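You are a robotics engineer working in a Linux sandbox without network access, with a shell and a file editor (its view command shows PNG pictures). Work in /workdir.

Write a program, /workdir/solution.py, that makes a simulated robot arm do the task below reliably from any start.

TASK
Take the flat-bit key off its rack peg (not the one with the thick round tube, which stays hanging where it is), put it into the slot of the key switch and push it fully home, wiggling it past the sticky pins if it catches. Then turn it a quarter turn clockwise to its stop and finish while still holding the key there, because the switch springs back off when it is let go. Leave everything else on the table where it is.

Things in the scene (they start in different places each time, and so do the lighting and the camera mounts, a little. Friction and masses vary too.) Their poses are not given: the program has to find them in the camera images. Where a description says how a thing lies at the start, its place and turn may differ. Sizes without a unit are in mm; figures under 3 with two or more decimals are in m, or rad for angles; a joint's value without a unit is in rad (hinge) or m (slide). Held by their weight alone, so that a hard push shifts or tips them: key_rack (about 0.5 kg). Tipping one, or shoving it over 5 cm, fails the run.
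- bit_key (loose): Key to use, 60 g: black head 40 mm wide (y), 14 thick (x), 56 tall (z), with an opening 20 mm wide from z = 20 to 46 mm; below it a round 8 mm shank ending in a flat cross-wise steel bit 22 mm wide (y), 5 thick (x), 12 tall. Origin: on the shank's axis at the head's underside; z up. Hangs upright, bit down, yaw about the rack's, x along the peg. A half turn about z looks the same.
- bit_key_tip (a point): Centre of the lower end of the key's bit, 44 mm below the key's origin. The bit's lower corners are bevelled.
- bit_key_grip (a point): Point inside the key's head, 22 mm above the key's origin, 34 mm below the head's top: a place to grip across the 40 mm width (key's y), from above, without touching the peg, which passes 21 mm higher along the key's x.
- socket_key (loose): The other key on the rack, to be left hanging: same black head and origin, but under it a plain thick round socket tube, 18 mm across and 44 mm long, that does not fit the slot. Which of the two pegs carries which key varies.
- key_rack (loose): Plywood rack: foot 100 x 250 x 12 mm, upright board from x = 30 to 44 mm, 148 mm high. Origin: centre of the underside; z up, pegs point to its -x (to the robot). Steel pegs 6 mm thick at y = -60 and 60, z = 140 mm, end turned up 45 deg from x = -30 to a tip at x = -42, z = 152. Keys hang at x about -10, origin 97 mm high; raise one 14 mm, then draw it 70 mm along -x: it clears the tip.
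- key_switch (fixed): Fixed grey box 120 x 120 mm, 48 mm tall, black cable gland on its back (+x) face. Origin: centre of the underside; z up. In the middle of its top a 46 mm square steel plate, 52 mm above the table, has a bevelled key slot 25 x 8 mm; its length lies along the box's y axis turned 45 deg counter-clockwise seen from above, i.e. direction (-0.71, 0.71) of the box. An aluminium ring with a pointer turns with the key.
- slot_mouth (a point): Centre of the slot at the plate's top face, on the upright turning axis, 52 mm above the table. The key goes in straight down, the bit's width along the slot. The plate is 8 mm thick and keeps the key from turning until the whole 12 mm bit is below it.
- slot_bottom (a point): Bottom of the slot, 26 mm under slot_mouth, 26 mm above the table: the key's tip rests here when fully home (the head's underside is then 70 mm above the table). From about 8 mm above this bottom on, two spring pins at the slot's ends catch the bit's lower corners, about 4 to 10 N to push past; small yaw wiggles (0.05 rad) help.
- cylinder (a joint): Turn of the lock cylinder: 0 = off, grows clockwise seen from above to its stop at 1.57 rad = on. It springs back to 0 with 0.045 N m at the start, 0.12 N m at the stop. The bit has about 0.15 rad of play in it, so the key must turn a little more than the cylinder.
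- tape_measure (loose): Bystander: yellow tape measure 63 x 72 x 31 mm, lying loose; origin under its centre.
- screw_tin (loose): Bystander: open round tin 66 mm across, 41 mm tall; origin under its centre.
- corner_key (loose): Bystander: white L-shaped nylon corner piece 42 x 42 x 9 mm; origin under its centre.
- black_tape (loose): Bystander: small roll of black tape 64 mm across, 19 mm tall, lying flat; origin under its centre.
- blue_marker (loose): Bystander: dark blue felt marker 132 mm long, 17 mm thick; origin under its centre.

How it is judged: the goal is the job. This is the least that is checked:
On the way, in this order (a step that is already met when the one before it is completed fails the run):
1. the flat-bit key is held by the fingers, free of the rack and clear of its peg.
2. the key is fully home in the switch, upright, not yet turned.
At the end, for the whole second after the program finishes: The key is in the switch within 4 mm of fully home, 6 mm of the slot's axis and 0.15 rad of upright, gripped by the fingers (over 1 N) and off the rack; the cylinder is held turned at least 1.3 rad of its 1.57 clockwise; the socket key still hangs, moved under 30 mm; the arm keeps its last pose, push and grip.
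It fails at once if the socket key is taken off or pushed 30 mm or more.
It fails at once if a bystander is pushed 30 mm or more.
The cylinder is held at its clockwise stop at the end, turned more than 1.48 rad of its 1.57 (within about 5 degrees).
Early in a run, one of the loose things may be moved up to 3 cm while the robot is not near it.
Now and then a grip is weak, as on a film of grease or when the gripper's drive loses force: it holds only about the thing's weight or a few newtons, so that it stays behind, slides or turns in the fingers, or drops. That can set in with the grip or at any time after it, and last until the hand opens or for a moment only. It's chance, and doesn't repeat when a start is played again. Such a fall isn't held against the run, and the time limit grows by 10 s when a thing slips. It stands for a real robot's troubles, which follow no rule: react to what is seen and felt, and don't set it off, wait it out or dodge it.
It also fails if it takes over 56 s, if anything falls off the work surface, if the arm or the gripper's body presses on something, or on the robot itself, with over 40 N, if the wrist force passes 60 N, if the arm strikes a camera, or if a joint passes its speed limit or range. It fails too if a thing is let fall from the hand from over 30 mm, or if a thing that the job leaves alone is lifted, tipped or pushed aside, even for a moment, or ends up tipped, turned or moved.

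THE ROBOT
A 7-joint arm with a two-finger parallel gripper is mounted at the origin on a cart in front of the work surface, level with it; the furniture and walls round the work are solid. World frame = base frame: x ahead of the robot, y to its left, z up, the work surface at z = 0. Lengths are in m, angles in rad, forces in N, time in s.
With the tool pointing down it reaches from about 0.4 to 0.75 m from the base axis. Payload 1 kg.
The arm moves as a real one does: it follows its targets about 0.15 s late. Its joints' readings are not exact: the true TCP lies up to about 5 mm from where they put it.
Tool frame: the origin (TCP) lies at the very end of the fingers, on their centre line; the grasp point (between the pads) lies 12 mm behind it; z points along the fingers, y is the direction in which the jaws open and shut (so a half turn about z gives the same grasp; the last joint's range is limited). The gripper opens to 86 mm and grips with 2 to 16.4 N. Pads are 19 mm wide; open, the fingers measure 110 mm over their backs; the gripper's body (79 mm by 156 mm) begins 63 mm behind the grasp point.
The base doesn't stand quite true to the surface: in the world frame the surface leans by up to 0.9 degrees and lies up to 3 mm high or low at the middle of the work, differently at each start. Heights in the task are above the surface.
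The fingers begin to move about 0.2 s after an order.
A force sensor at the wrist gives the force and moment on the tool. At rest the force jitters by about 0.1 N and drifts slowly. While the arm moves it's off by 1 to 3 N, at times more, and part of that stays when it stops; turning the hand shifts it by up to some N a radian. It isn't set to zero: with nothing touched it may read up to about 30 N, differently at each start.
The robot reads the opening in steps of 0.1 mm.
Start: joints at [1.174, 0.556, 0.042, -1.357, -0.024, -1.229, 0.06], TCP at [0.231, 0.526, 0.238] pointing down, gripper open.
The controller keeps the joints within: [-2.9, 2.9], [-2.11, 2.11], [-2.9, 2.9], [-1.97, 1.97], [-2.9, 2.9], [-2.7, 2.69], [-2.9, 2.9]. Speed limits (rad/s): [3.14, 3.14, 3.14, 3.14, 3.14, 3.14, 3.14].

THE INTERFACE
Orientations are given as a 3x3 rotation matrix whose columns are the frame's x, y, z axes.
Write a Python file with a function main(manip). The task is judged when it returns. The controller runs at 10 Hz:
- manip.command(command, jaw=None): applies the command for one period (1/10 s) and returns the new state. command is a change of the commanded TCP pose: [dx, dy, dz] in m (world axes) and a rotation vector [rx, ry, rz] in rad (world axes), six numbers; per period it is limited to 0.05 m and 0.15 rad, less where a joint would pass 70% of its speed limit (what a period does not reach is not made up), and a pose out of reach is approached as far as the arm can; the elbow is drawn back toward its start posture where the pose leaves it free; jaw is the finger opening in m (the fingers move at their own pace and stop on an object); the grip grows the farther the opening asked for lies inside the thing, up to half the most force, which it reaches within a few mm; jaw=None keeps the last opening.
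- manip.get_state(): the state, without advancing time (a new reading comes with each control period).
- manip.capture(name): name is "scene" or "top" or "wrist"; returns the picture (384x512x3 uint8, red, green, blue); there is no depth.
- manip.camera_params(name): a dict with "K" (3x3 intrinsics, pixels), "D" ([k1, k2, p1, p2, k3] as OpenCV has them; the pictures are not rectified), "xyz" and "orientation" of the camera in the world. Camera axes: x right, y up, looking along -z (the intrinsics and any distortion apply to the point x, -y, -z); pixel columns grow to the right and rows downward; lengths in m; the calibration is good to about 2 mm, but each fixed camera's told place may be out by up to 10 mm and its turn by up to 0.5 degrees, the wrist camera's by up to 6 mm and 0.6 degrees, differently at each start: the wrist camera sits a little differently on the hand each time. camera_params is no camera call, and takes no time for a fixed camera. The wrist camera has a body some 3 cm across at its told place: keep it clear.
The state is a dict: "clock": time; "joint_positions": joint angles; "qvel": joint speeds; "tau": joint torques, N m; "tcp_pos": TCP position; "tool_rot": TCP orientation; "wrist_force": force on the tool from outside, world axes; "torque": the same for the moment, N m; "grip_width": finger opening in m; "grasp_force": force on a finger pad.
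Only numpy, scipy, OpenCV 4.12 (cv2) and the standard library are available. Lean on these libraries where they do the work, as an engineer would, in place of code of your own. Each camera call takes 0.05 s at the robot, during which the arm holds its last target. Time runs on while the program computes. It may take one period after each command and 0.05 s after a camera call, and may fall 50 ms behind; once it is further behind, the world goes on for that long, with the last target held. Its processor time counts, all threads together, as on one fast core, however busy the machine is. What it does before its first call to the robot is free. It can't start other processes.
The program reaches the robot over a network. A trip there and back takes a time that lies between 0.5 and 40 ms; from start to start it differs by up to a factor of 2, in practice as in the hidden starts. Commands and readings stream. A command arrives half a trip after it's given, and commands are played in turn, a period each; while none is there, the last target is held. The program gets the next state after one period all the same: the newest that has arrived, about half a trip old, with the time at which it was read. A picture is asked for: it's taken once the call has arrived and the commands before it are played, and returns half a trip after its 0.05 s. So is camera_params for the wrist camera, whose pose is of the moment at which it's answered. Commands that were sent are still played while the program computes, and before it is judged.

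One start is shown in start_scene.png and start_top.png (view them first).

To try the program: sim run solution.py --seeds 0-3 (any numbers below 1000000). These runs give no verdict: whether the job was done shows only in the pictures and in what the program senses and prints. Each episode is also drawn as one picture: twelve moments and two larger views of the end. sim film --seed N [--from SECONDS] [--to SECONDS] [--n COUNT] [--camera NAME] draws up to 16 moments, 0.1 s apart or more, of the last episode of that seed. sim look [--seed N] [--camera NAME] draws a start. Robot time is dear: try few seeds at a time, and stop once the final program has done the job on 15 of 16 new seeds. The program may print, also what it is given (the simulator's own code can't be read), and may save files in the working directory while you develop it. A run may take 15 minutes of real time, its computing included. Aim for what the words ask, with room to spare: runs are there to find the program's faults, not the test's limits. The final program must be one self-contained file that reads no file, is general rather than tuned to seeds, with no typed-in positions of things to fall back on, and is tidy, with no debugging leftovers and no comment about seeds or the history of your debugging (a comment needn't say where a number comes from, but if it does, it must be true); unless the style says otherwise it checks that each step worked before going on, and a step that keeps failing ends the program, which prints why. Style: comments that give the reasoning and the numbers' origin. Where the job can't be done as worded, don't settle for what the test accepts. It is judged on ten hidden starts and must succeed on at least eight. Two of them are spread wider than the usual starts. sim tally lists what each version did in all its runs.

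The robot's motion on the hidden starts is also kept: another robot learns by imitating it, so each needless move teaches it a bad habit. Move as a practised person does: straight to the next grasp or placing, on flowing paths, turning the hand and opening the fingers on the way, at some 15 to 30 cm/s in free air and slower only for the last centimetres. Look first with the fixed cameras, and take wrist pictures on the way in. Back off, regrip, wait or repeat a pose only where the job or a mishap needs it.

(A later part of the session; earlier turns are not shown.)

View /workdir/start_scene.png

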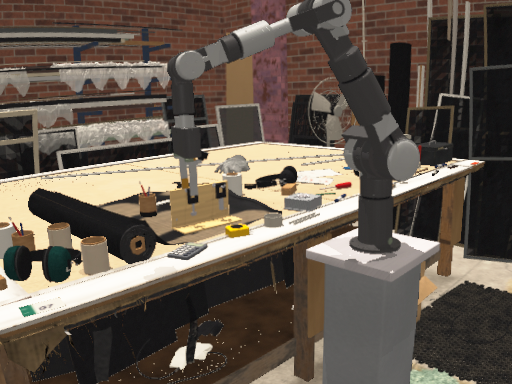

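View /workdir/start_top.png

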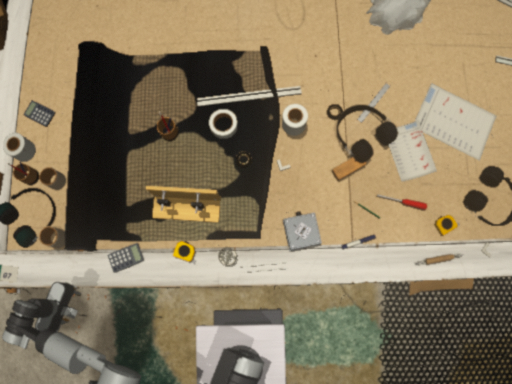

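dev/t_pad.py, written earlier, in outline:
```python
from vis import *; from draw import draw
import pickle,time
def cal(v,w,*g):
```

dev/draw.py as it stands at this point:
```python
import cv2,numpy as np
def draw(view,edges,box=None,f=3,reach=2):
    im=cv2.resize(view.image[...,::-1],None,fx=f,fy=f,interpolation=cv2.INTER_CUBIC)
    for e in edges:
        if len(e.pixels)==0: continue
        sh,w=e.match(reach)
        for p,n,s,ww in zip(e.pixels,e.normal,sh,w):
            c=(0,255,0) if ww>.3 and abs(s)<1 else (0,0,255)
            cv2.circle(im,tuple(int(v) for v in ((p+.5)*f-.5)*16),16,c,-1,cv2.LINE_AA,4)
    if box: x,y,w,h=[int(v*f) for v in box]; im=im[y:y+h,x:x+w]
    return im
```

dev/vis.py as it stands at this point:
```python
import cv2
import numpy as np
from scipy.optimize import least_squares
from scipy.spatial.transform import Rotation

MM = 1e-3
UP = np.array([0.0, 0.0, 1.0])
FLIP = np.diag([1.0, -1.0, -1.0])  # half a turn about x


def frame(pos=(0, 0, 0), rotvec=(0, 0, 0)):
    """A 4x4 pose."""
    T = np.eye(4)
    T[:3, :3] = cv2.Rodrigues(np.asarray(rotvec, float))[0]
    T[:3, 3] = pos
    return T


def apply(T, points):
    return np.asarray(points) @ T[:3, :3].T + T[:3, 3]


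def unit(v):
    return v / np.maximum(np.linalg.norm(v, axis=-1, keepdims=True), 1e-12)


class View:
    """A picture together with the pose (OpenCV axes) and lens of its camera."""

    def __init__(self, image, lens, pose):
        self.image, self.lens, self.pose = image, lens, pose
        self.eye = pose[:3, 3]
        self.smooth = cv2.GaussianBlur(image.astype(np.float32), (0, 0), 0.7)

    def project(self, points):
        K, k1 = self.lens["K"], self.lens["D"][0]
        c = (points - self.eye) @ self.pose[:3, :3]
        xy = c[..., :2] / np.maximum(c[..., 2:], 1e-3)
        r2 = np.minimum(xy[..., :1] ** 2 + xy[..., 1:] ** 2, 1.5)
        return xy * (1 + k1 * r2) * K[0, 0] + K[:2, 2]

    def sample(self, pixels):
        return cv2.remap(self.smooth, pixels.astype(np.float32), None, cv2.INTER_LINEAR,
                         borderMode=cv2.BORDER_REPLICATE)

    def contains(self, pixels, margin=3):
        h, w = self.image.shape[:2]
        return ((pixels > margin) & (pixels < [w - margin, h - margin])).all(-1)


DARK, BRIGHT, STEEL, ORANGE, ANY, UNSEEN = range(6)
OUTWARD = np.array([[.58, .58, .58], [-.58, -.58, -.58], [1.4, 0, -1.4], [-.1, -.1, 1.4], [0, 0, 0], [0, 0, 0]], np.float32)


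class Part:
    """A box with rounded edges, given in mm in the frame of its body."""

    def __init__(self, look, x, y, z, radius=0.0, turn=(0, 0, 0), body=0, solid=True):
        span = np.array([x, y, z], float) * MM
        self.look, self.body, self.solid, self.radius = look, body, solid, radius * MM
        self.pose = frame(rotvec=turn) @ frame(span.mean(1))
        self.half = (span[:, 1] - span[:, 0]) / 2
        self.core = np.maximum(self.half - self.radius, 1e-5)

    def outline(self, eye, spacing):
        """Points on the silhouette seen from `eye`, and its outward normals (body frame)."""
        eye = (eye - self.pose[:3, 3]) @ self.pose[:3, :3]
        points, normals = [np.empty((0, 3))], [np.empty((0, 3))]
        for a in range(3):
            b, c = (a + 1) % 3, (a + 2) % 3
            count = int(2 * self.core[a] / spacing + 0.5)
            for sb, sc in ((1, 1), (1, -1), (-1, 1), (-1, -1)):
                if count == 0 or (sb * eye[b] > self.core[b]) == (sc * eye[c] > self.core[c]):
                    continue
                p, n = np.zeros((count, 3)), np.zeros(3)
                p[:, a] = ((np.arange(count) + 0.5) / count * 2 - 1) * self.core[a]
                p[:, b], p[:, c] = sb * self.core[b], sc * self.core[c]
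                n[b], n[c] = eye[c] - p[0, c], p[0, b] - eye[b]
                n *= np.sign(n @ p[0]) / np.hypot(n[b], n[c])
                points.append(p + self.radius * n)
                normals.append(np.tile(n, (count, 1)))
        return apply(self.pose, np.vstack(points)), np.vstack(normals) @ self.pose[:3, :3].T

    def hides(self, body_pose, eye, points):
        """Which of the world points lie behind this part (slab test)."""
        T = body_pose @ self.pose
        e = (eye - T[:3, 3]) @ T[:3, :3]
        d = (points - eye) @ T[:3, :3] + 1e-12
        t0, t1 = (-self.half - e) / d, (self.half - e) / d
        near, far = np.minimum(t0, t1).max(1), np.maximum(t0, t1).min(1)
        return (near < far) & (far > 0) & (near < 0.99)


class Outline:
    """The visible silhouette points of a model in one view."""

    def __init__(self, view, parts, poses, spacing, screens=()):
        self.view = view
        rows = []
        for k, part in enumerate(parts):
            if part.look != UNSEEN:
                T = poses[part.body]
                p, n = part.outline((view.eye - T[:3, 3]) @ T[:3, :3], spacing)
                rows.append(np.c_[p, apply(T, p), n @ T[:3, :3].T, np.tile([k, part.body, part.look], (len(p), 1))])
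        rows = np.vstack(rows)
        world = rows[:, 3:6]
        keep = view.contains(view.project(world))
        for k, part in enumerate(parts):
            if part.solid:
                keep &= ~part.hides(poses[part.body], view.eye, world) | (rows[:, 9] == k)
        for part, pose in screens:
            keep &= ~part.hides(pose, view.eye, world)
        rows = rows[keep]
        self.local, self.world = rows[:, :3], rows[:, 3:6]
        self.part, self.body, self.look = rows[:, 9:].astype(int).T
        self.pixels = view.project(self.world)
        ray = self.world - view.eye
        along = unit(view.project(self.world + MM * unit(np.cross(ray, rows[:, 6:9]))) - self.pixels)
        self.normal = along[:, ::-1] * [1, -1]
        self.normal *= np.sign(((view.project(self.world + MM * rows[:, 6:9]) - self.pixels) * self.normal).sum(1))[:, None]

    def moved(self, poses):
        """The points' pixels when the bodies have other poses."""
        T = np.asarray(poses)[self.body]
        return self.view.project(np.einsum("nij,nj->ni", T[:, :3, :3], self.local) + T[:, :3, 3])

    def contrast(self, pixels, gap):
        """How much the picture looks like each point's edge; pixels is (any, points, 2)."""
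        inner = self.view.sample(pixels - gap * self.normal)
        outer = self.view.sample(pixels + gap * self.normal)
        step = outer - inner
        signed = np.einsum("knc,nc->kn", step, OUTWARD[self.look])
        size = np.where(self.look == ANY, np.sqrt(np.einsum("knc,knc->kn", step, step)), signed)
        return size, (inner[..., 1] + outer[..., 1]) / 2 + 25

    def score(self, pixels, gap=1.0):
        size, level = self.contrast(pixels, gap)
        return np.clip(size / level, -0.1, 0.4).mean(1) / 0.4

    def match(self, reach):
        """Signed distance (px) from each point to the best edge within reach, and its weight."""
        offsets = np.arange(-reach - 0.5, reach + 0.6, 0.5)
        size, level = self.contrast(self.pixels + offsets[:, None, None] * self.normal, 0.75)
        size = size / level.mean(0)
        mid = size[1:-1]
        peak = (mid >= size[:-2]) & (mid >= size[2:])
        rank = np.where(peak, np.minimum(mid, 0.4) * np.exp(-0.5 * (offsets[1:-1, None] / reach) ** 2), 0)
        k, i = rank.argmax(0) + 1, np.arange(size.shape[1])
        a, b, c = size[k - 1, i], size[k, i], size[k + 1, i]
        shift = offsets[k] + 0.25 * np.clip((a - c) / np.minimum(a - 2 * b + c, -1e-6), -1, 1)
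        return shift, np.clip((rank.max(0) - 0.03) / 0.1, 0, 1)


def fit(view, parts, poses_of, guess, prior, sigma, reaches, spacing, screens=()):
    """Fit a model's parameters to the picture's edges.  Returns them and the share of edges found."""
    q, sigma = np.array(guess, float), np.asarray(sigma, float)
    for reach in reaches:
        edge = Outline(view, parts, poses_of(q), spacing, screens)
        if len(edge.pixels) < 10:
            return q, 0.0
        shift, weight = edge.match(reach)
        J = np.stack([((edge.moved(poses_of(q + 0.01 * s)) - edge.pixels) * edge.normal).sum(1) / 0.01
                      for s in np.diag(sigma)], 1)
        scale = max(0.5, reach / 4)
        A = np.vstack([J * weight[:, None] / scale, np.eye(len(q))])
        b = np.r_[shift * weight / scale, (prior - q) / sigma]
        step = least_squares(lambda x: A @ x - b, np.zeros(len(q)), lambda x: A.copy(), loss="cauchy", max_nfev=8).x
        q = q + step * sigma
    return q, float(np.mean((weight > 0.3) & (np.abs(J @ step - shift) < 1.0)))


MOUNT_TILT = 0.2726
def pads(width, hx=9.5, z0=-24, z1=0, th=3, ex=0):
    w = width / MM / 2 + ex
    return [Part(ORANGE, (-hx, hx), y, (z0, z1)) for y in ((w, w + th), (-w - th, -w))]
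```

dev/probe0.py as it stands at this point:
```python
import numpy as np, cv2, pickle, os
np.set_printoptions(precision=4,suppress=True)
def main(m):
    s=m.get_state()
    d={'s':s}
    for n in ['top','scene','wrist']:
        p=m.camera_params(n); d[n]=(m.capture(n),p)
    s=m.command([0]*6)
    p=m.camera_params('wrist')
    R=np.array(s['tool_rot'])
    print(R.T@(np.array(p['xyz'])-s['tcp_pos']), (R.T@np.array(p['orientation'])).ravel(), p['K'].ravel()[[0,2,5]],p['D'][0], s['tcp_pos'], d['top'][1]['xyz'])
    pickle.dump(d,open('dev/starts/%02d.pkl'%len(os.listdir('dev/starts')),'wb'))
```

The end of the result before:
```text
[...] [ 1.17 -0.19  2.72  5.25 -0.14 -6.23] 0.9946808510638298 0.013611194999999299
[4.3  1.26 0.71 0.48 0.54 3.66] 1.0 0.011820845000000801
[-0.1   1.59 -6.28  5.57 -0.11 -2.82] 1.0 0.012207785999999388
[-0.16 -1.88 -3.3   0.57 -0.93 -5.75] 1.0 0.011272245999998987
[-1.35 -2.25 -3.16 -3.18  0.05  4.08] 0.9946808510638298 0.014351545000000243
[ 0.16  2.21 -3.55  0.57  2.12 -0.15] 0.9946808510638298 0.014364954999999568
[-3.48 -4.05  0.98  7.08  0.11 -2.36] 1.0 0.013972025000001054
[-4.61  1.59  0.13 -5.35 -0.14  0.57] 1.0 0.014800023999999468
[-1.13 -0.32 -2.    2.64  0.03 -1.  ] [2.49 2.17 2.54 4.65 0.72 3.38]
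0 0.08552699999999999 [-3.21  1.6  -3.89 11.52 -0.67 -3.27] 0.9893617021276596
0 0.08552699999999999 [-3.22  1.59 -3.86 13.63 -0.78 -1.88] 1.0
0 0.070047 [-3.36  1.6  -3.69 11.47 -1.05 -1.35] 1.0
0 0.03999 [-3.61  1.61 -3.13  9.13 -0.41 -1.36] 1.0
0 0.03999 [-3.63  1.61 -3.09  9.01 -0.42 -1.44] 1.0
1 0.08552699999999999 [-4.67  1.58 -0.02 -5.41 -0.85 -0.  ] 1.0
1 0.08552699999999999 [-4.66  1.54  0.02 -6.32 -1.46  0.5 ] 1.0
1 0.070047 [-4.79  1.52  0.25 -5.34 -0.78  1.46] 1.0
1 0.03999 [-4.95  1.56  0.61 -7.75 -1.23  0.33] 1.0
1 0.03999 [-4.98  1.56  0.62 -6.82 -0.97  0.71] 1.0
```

```bash
cd /workdir; cat >> dev/vis.py <<'E'

def key_parts(body, kind):
    parts = [Part(DARK, (-7, 7), (-20, 20), (0, 56), 3, body=body)]
    if kind == "bit":
        parts += [Part(STEEL, (-4, 4), (-4, 4), (-34, 4), 4, body=body),
                  Part(STEEL, (-2.5, 2.5), (-11, 11), (-43, -32), 0.3, body=body)]
    if kind == "tube":
        parts += [Part(STEEL, (-9, 9), (-9, 9), (-47, 9), 9, body=body)]
    return parts

RACK = [Part(BRIGHT, (-50, 50), (-125, 125), (0, 12), 1), Part(ANY, (30, 44), (-125, 125), (12, 148), 1.5)]
for y in (60, -60):
    RACK += [Part(ANY, (-33, 30), (y - 3, y + 3), (137, 143), 3)]
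def rack_poses(q):
    T = frame(q[:3], [q[4], q[5], 0]) @ frame(rotvec=[0, 0, q[3]])
    return [T] + [T @ frame([-0.01 + k[0], y + k[1], 0.143], [0, 0, k[2]]) @ frame(rotvec=[k[3], k[4], 0]) @ frame([0, 0, -0.046]) for y, k in ((0.06, q[6:11]), (-0.06, q[11:16]))]
E
cat > dev/t3.py <<'E'
from t_pad import *
def toolT(s):
    T=frame(s['tcp_pos']); T[:3,:3]=s['tool_rot']; return T
def camT(p):
    T=frame(p['xyz']); T[:3,:3]=p['orientation']@FLIP; return T
def load(k):
    d=pickle.load(open('dev/p1/%02d.pkl'%k,'rb'))
    p=d['pics'][0]; q,f,e=cal(View(p[0],p[1],M),p[4]['grip_width'],9,-26.5,-1,3,-.2)
    return d,np.linalg.inv(frame(q[:3],q[3:]))@M
if __name__=='__main__':
  ims=[];rect=[]
  for k in (0,1):
    d,Mc=load(k); r=d['r']
    parts=RACK+key_parts(1,['tube','bit'][k])+key_parts(2,['bit','tube'][k])
    for i in (3,4,5,6,7,8):
        p=d['pics'][i]; v=View(p[0],p[1],camT(p[1])@np.linalg.inv(M)@Mc)
        t=time.process_time()
        q=np.r_[r[1],r[2],0,r[3],np.zeros(12)]
        best=[]
        g=np.arange(-.048,.049,.004); dd=np.stack(np.meshgrid(g,g,[0]),-1).reshape(-1,1,3)
        for dy in (-.12,-.06,0,.06,.12):
            q2=q.copy();q2[3]+=dy
            e=Outline(v,parts,rack_poses(q2),.012); s=e.score(v.project(e.world+dd),2.5); q2[:3]+=dd[s.argmax(),0]; best.append((s.max(),q2))
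        sc,q=max(best,key=lambda b:b[0]); t1=time.process_time()
        q,f=fit(v,parts,rack_poses,q,q,[.01,.01,.006,.1,.01,.01]+[.005,.002,.12,.03,.02]*2,[8,5,3,2],.004)
        print(k,i,round(sc,2),q*1e3,round(f,2),round(t1-t,3),round(time.process_time()-t1,3))
        if i in(3,4,7): ims.append(draw(v,[Outline(v,parts,rack_poses(q),.003)],(0,0,512,280),f=2))
    p=d['pics'][14]; v=View(p[0],p[1],camT(p[1])@np.linalg.inv(M)@Mc); sw=d['sw']
    g=np.arange(100,-100,-.25)*MM; X,Y=np.meshgrid(g,g,indexing='ij')
    rect.append(cv2.remap(v.image,v.project(apply(frame([sw[1],sw[2],.049],[0,0,sw[3]]),np.dstack([X,Y,0*X]))).astype(np.float32),None,cv2.INTER_CUBIC)[...,::-1])
  cv2.imwrite('dev/m.png',np.hstack([np.vstack(ims[:3]),np.vstack(ims[3:])]))
  cv2.imwrite('dev/m2.png',np.hstack(rect))
E
python3 dev/t3.py
```

View /workdir/dev/m.png

View /workdir/dev/m2.png

```text
0 3 0.81 [ 611.75  112.95    0.85 -288.12    2.55   -0.97    1.91    0.28  -11.86    0.27   -3.04    0.42   -0.36   17.41   -6.03    2.57] 0.93 0.045 0.026
0 4 0.72 [ 612.93  110.04    0.36 -293.9     1.42   -0.81    2.      0.31   15.21   -1.52    7.32   -0.03   -0.81   -4.95    5.17    4.61] 0.84 0.049 0.027
0 5 0.66 [ 612.6   109.92    2.81 -295.11    6.8    -5.67    2.49    0.08   20.25    1.3    16.89    0.36   -0.16   -5.59   -3.52    8.58] 0.84 0.049 0.026
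0 6 0.53 [ 611.77  109.36   -1.06 -298.57    5.56    5.3     0.65    2.06   29.49    4.66   -2.38   -0.85    0.11    9.49   -3.03   -4.98] 0.78 0.059 0.028
0 7 0.52 [ 612.53  109.72   -1.7  -299.11    9.34    3.64    0.98    1.97   22.72   -0.94    0.84   -0.79    0.13    5.54   -6.12   -5.99] 0.79 0.054 0.028
0 8 0.73 [ 614.56  111.1     1.39 -303.3     9.05   -6.08    2.78   -0.27   23.03   13.15   20.07    0.08   -0.06   -8.04   -5.88    7.03] 0.81 0.045 0.026
1 3 0.73 [ 529.16  275.67   -9.   -287.22   -1.91   -3.11   -4.15   -1.3  -149.82   44.48  -12.55    1.34   -1.53   18.76  -19.    -22.71] 0.72 0.041 0.025
1 4 0.68 [ 528.91  274.09  -11.4  -288.42  -15.6    -7.72   -1.83    0.43    0.74   23.69   12.11    2.48   -1.38   -4.8   -19.94    3.82] 0.86 0.04 0.028
1 5 0.71 [ 528.61  274.38   -9.3  -289.85  -15.37   -9.84   -1.48   -0.73   23.17   26.81   16.44    2.86   -1.96    2.14   -6.38   16.34] 0.9 0.041 0.027
1 6 0.65 [ 527.95  274.51   -8.64 -291.4    -9.91    8.3    -4.05   -1.13   47.76   23.25  -11.08    1.18   -1.66    5.37   -3.45   -6.49] 0.82 0.049 0.028
1 7 0.62 [ 526.69  268.38    0.21 -290.01   -6.92   10.8    -2.25    0.58   71.11   30.83  -12.24    2.23    4.57   99.25   17.12   11.46] 0.72 0.049 0.029
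1 8 0.7 [ 529.72  274.54   -9.45 -293.63   -9.64   -9.98   -2.66    0.46   34.78   20.27    7.72    2.6    -0.84    7.74   10.84   10.55] 0.86 0.041 0.031
```

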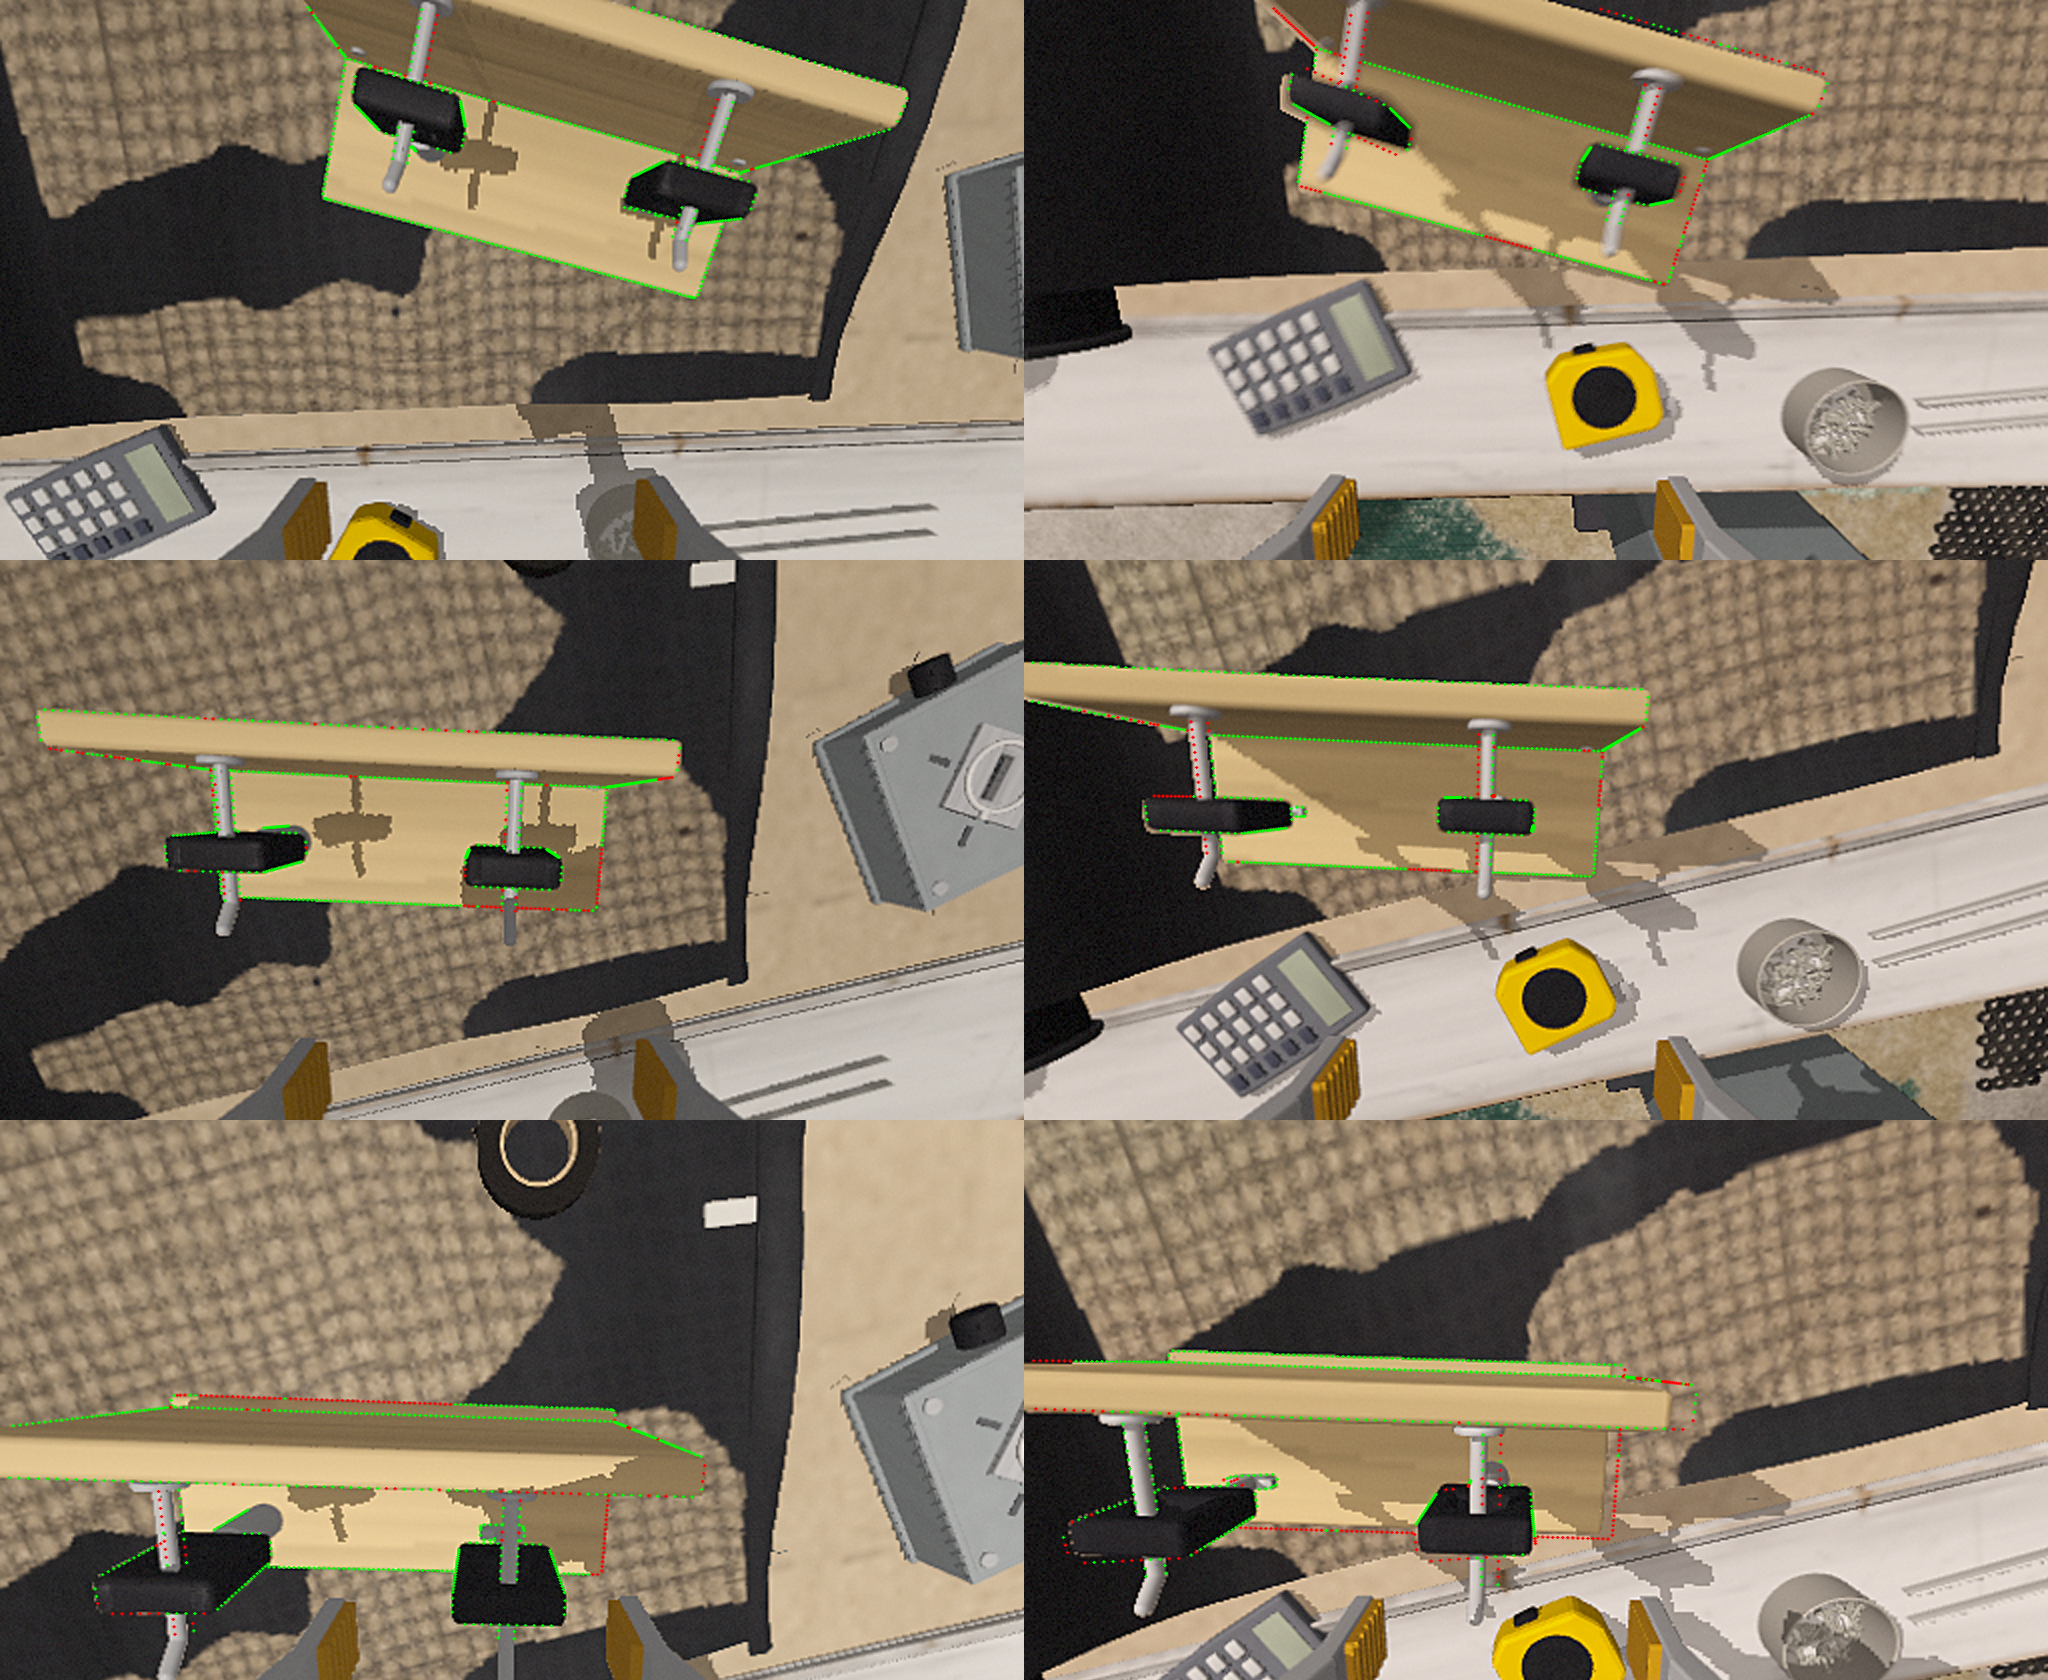

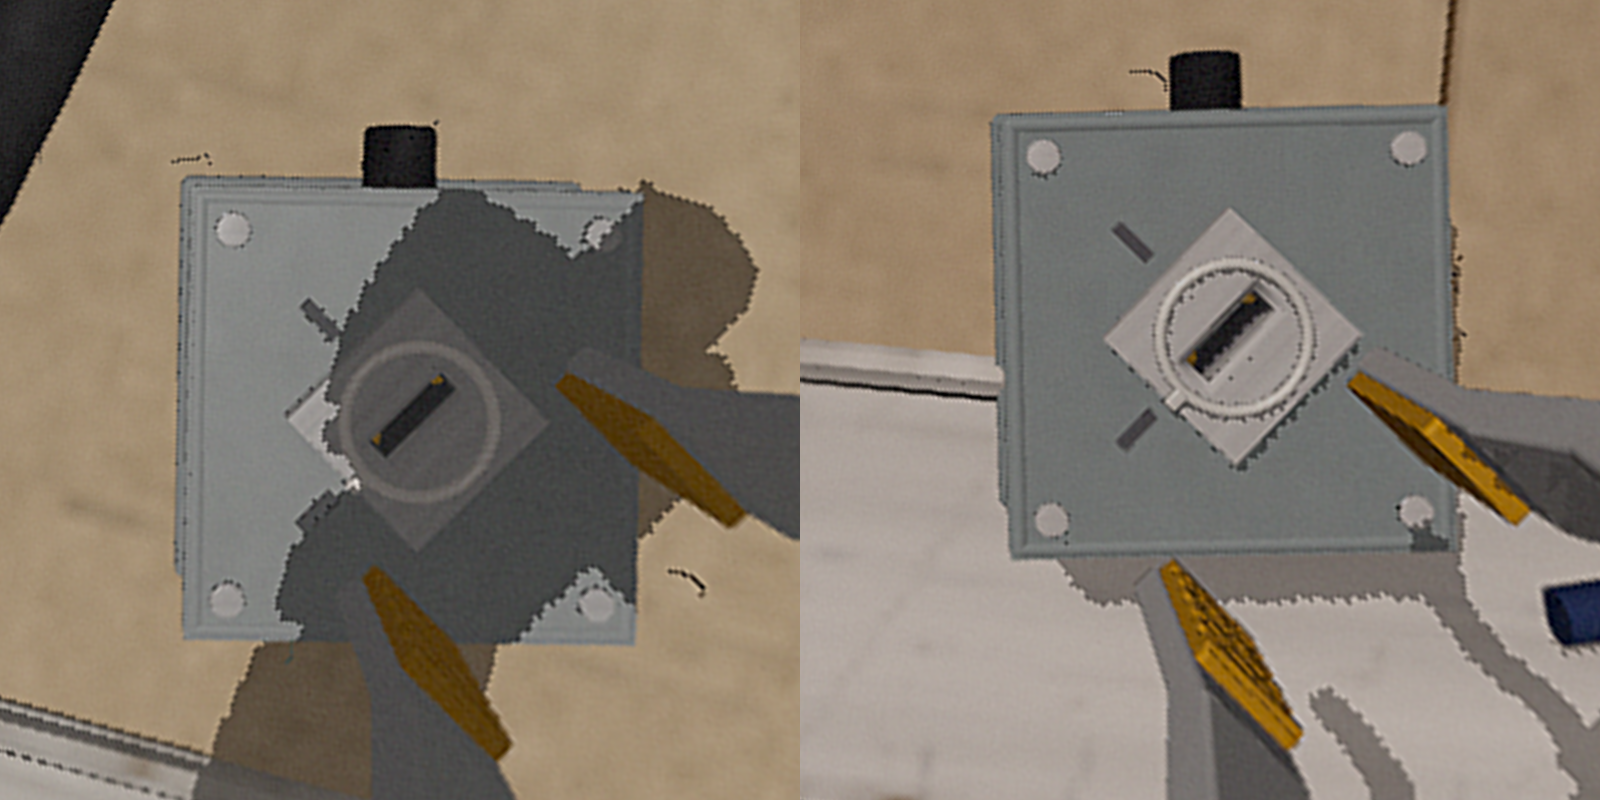

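```bash
cd /workdir; python3 - <<'E'
src=open('dev/vis.py').read()
core=src[:src.index('MOUNT_TILT')]
open('dev/core.py','w').write(core)
E
cat > dev/rest.py <<'E'
class Disc(Part):
    """A flat round mark."""

    def __init__(self, look, x, y, z, radius):
        super().__init__(look, (x, x), (y, y), (z, z), radius, solid=False)

    def outline(self, eye, spacing):
        a = np.linspace(0, 2 * np.pi, max(8, int(2 * np.pi * self.radius / spacing)), endpoint=False)
        n = np.c_[np.cos(a), np.sin(a), 0 * a]
        return self.pose[:3, 3] + self.radius * n, n


def pad_parts(width):
    w = width / MM / 2 - 0.2
    return [Part(ORANGE, (-9, 9), y, (1, 26.5)) for y in ((w, w + 3), (-w - 3, -w))]


def hand_screens(hand, width):
    w = width / MM / 2
    parts = [Part(UNSEEN, (-42, 42), (-80, 80), (70, 300))]
    for s in (1, -1):
        parts += [Part(UNSEEN, (-12, 12), sorted((s * (w - 1), s * (w + 13))), (-1, 30)),
                  Part(UNSEEN, (-15, 15), sorted((s * (w + 2), s * (w + 30))), (30, 75))]
    return [(p, hand) for p in parts]


def key_parts(kind, body=0):
    parts = [Part(DARK, (-7, 7), (-20, 20), (0, 56), 3, body=body)]
    if kind == "bit":
        parts += [Part(STEEL, (-4, 4), (-4, 4), (-34, 4), 4, body=body),
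                  Part(STEEL, (-2.5, 2.5), (-11, 11), (-43, -32), 0.3, body=body)]
    if kind == "tube":
        parts += [Part(STEEL, (-9, 9), (-9, 9), (-47, 9), 9, body=body)]
    return parts


PEG_Y = (60, -60)
RACK = [Part(BRIGHT, (-50, 50), (-125, 125), (0, 12), 1), Part(ANY, (30, 44), (-125, 125), (12, 148), 1.5)]
RACK += [Part(STEEL, (-33, 30), (y - 3, y + 3), (137, 143), 3) for y in PEG_Y]
RACK_WITH_HEADS = RACK + key_parts(None, 1) + key_parts(None, 2)
RACK_SIGMA = [0.01, 0.01, 0.006, 0.1, 0.01, 0.01] + [0.005, 0.002, 0.12, 0.03, 0.02] * 2

SWITCH = [Part(ANY, (-57, 57), (-57, 57), (42, 48), 1.5, turn=(0, 0, -np.pi / 4)),
          Part(BRIGHT, (-23, 23), (-23, 23), (52, 52), solid=False),
          Part(DARK, (-4, 4), (-12.5, 12.5), (50, 50), solid=False),
          Part(DARK, (29.5, 40.5), (-1.75, 1.75), (48.3, 48.3), solid=False),
          Part(DARK, (-1.75, 1.75), (29.5, 40.5), (48.3, 48.3), solid=False),
          Disc(BRIGHT, 0, 0, 54, 20), Disc(DARK, 0, 0, 54, 17.8)]
SWITCH += [Disc(BRIGHT, x, y, 49, 4.2) for x, y in ((65, 0), (-65, 0), (0, 65), (0, -65))]
SWITCH_SIGMA = [0.01, 0.01, 0.006, 0.1, 0.008, 0.008]


def standing(q):
    return frame(q[:3], (q[4], q[5], 0)) @ frame(rotvec=(0, 0, q[3]))


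def rack_poses(q):
    T = standing(q)
    return [T] + [T @ frame((k[0] - 0.010, k[1] + y * MM, 0.143), (0, 0, k[2]))
                  @ frame(rotvec=(k[3], k[4], 0)) @ frame((0, 0, -0.046))
                  for y, k in zip(PEG_Y, (q[6:11], q[11:16]))]


def switch_poses(q):
    return [standing(q)]


def grid(*axes):
    return np.stack(np.meshgrid(*axes), -1).reshape(-1, 1, len(axes))


def span(reach, step):
    n = round(reach / step)
    return np.arange(-n, n + 1) * step


def search(view, parts, poses_of, q, shifts, turns, spacing, gap, screens=()):
    best = (-1.0, q)
    edge = Outline(view, parts, poses_of(q), spacing, screens)
    if len(edge.pixels) < 10:
        return best
    for turn in turns:
        turned = apply(frame(q[:3], (0, 0, turn)), edge.world - q[:3])
        score = edge.score(view.project((turned + shifts).astype(np.float32)), gap)
        if score.max() > best[0]:
            best = (score.max(), q + np.r_[shifts[score.argmax(), 0], turn, np.zeros(len(q) - 4)])
    return best


CELL = 4 * MM
PLAN_HALF, PLAN_MARGIN = 165, 32


def plan_candidates(view, height, yaws, scorer, count):
    a = span(PLAN_HALF * CELL, CELL)
    X, Y = np.meshgrid(a + 0.58, a, indexing="ij")
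    plan = np.log(view.sample(view.project(np.dstack([X, Y, np.full_like(X, height)]))) + 20)
    n, m = len(a), PLAN_MARGIN
    best, best_yaw = np.zeros((n, n), np.float32), np.zeros((n, n), np.float32)
    for yaw in yaws:
        turn = cv2.getRotationMatrix2D((PLAN_HALF, PLAN_HALF), -np.degrees(yaw), 1)
        score = np.pad(scorer(cv2.warpAffine(plan, turn, (n, n), borderMode=cv2.BORDER_REPLICATE)), m)
        score = cv2.warpAffine(score, turn, (n, n), flags=cv2.WARP_INVERSE_MAP | cv2.INTER_LINEAR)
        best_yaw[score > best] = yaw
        best = np.maximum(best, score)
    best[(X < 0.33) | (np.hypot(X, Y) > 0.85)] = 0
    found = []
    for _ in range(count):
        i = np.unravel_index(best.argmax(), best.shape)
        found.append(np.array([X[i], Y[i], 0, best_yaw[i], 0, 0]))
        best[np.hypot(X - X[i], Y - Y[i]) < 0.03] = 0
    return found


def box_means(image):
    total = cv2.integral(image, sdepth=cv2.CV_32F)
    size = len(image) - 2 * PLAN_MARGIN

    def mean(x0, x1, y0, y1):
        i0, i1, j0, j1 = (PLAN_MARGIN + int(np.floor(v * MM / CELL + 1.001)) for v in (x0, x1, y0, y1))
        a, b, c, d = (total[i:i + size, j:j + size] for i in (i0, i1) for j in (j0, j1))
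        return (a - b - c + d) / ((i1 - i0) * (j1 - j0))
    return mean


def rack_score(plan):
    mean = box_means(plan[..., 0] - 4.5)
    heads = [np.minimum(mean(-20, 0, y + 28, y + 40), mean(-20, 0, y - 40, y - 28)) - mean(-16, -4, y - 16, y + 16)
             for y in PEG_Y]
    board = [mean(32, 44, y - 56, y + 56) - (mean(48, 60, y - 56, y + 56) + mean(16, 28, y - 56, y + 56)) / 2
             for y in PEG_Y]
    return np.minimum(*heads).clip(0) * (np.minimum(*board) + 0.1).clip(0)


def switch_score(plan):
    gx, gy = (np.minimum(cv2.transform(np.abs(cv2.Sobel(plan, -1, *d)), np.ones((1, 3)) / 14), 0.15)
              for d in ((0, 1), (1, 0)))
    across, busy = box_means(gx - gy), box_means(gx + gy)
    sides = [across(t - 4, t + 4, -48, 48) for t in (-60, 56)] + [-across(-48, 48, t - 4, t + 4) for t in (-60, 56)]
    lid = (busy(-48, -36, -36, 36) + busy(36, 48, -36, 36) + busy(-36, 36, -48, -36) + busy(-36, 36, 36, 48)) / 4
    return (sum(sides) / 4 + np.minimum.reduce(sides)).clip(0) * (busy(-20, 20, -20, 20) - lid).clip(0)


def find_rack(top):
    found = plan_candidates(top, 0.145, span(0.8, 0.1), rack_score, 4)
    shifts = grid(span(0.008, 0.002), span(0.008, 0.002), [0])
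    return sorted([search(top, RACK_WITH_HEADS, rack_poses, np.r_[q, np.zeros(10)], shifts, span(0.06, 0.03), 0.01, 1.0)
                for q in found], key=lambda r: -r[0])


def find_switch(top):
    found = plan_candidates(top, 0.048, span(0.72, 0.12), switch_score, 3)
    shifts = grid(span(0.006, 0.002), span(0.006, 0.002), [0])
    return [search(top, SWITCH[:3], switch_poses, q + [0, 0, 0, np.pi / 4, 0, 0], shifts, span(0.08, 0.04), 0.005, 1.0)
                for q in found]


def bit_evidence(view, rack, screens, offset=0):
    """Positive if the bit key looks to be on the first peg, negative for the second."""
    poses, total = rack_poses(rack), []
    for kinds in (("bit", "tube"), ("tube", "bit")):
        edge = Outline(view, RACK + key_parts(kinds[0], 1) + key_parts(kinds[1], 2), poses, 0.002, screens)
        size, level = edge.contrast(edge.pixels[None] + offset, 0.8)
        steel = (edge.look == STEEL) & (edge.body > 0)
        total.append([np.mean(np.r_[np.clip(size / level, -0.1, 0.4)[0, steel & (edge.body == b)], np.zeros(3)]) for b in (1, 2)])
    return np.subtract(*total)
E
cat > dev/t4.py <<'E'
exec(open('dev/core.py').read()+open('dev/rest.py').read())
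import pickle,time
from draw import draw
np.set_printoptions(precision=3,suppress=True,linewidth=200)
def camT(p):
    T=frame(p['xyz']); T[:3,:3]=p['orientation']@FLIP; return T
def handT(s):
    T=frame(s['tcp_pos']); T[:3,:3]=s['tool_rot']@FLIP; return T
ims=[]
for i in range(12):
    d=pickle.load(open('dev/starts/%02d.pkl'%i,'rb')); v=View(*d['top'],camT(d['top'][1]))
    t=time.process_time(); r=find_rack(v); t1=time.process_time(); s=find_switch(v); t2=time.process_time()
    print(i,r[0][1][:4],np.array([x[0] for x in r]),s[0][1][:4],np.array([x[0] for x in s]),round(t1-t,2),round(t2-t1,2))
    v=View(*d['scene'],camT(d['scene'][1])); scr=hand_screens(handT(d['s']),.086)
    q=r[0][1]
    sh=grid(span(.048,.003),span(.033,.003),[0])@v.pose[:3,:3].T
    sc,q=search(v,RACK_WITH_HEADS,rack_poses,q,sh,[0],.008,1,scr)
    q,f=fit(v,RACK_WITH_HEADS,rack_poses,q,q,RACK_SIGMA,[2,1.5],.003,scr)
    print('   ',round(sc,2),round(f,2),q[:4]-r[0][1][:4],bit_evidence(v,q,scr),round(time.process_time()-t2,3))
    c=v.project(q[:3]+[0,0,.08])
    ims.append(draw(v,[Outline(v,RACK+key_parts('tube',1)+key_parts('tube',2),rack_poses(q),.008,scr)],(int(c[0])-42,int(c[1])-35,84,70),f=6))
cv2.imwrite('dev/m.png',np.vstack([np.hstack(ims[i:i+4]) for i in range(0,12,4)]))
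E
python3 dev/t4.py
```

View /workdir/dev/m.png

```text
0 [ 0.622  0.112  0.    -0.3  ] [0.878 0.412 0.38  0.372] [ 0.564 -0.222  0.     1.025] [0.615 0.32  0.272] 0.11 0.11
    0.67 0.92 [ 0.039 -0.056 -0.023 -0.077] [-0.104 -0.036] 0.1
1 [0.59 0.19 0.   0.27] [0.797 0.412 0.313 0.301] [ 0.55  -0.194  0.     0.545] [0.788 0.426 0.434] 0.26 0.06
    0.57 0.66 [ 0.061 -0.046 -0.02   0.01 ] [-0.13  -0.047] 0.036
2 [ 0.606  0.12   0.    -0.27 ] [0.855 0.431 0.4   0.344] [ 0.482 -0.288  0.     1.105] [0.662 0.254 0.292] 0.09 0.08
    0.77 0.88 [ 0.049 -0.047 -0.032 -0.069] [-0.158 -0.018] 0.092
3 [0.572 0.212 0.    0.07 ] [0.806 0.418 0.3   0.284] [ 0.592 -0.074  0.     0.625] [0.746 0.304 0.3  ] 0.32 0.08
    0.79 0.87 [ 0.024  0.002  0.    -0.002] [-0.137 -0.083] 0.044
4 [ 0.608  0.148  0.    -0.27 ] [0.884 0.438 0.349 0.329] [ 0.646 -0.11   0.     1.105] [0.712 0.301 0.585] 0.1 0.07
    0.68 0.88 [ 0.052 -0.033 -0.013 -0.05 ] [-0.126 -0.054] 0.034
5 [ 0.542  0.172  0.    -0.13 ] [0.874 0.458 0.397 0.305] [ 0.578 -0.134  0.     0.705] [0.83  0.4   0.386] 0.1 0.08
    0.73 0.86 [ 0.015 -0.001  0.007 -0.009] [0.065 0.139] 0.041
6 [ 0.676  0.052  0.    -0.1  ] [0.829 0.384 0.307 0.208] [ 0.498 -0.208  0.     0.465] [0.576 0.309 0.313] 0.09 0.07
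    0.58 0.7 [ 0.023 -0.001  0.01   0.044] [0.003 0.128] 0.035
7 [ 0.626  0.284  0.    -0.16 ] [0.822 0.499 0.39  0.227] [ 0.53  -0.184  0.     1.145] [0.602 0.398 0.384] 0.1 0.07
    0.72 0.81 [ 0.047 -0.04  -0.021 -0.046] [-0.168 -0.053] 0.041
8 [0.676 0.144 0.    0.14 ] [0.842 0.289 0.285 0.251] [ 0.486 -0.088  0.     0.625] [0.686 0.398 0.286] 0.11 0.09
    0.78 0.89 [ 0.077 -0.057 -0.009 -0.006] [0.    0.037] 0.037
9 [0.696 0.054 0.    0.16 ] [0.837 0.407 0.332 0.311] [ 0.634 -0.162  0.     0.665] [0.766 0.363 0.346] 0.11 0.08
    0.67 0.65 [ 0.042 -0.047 -0.019 -0.04 ] [0.006 0.07 ] 0.041
10 [ 0.588  0.066  0.    -0.23 ] [0.89  0.393 0.378 0.356] [ 0.582 -0.23   0.     0.545] [0.751 0.57  0.424] 0.11 0.08
    0.65 0.88 [ 0.054 -0.059 -0.015 -0.038] [-0.149 -0.023] 0.085
11 [ 0.51   0.268  0.    -0.26 ] [0.609 0.428 0.387 0.341] [ 0.442 -0.35   0.     0.905] [0.718 0.426 0.33 ] 0.3 0.08
    0.77 0.81 [ 0.023  0.004 -0.011 -0.035] [0.079 0.155] 0.082
```

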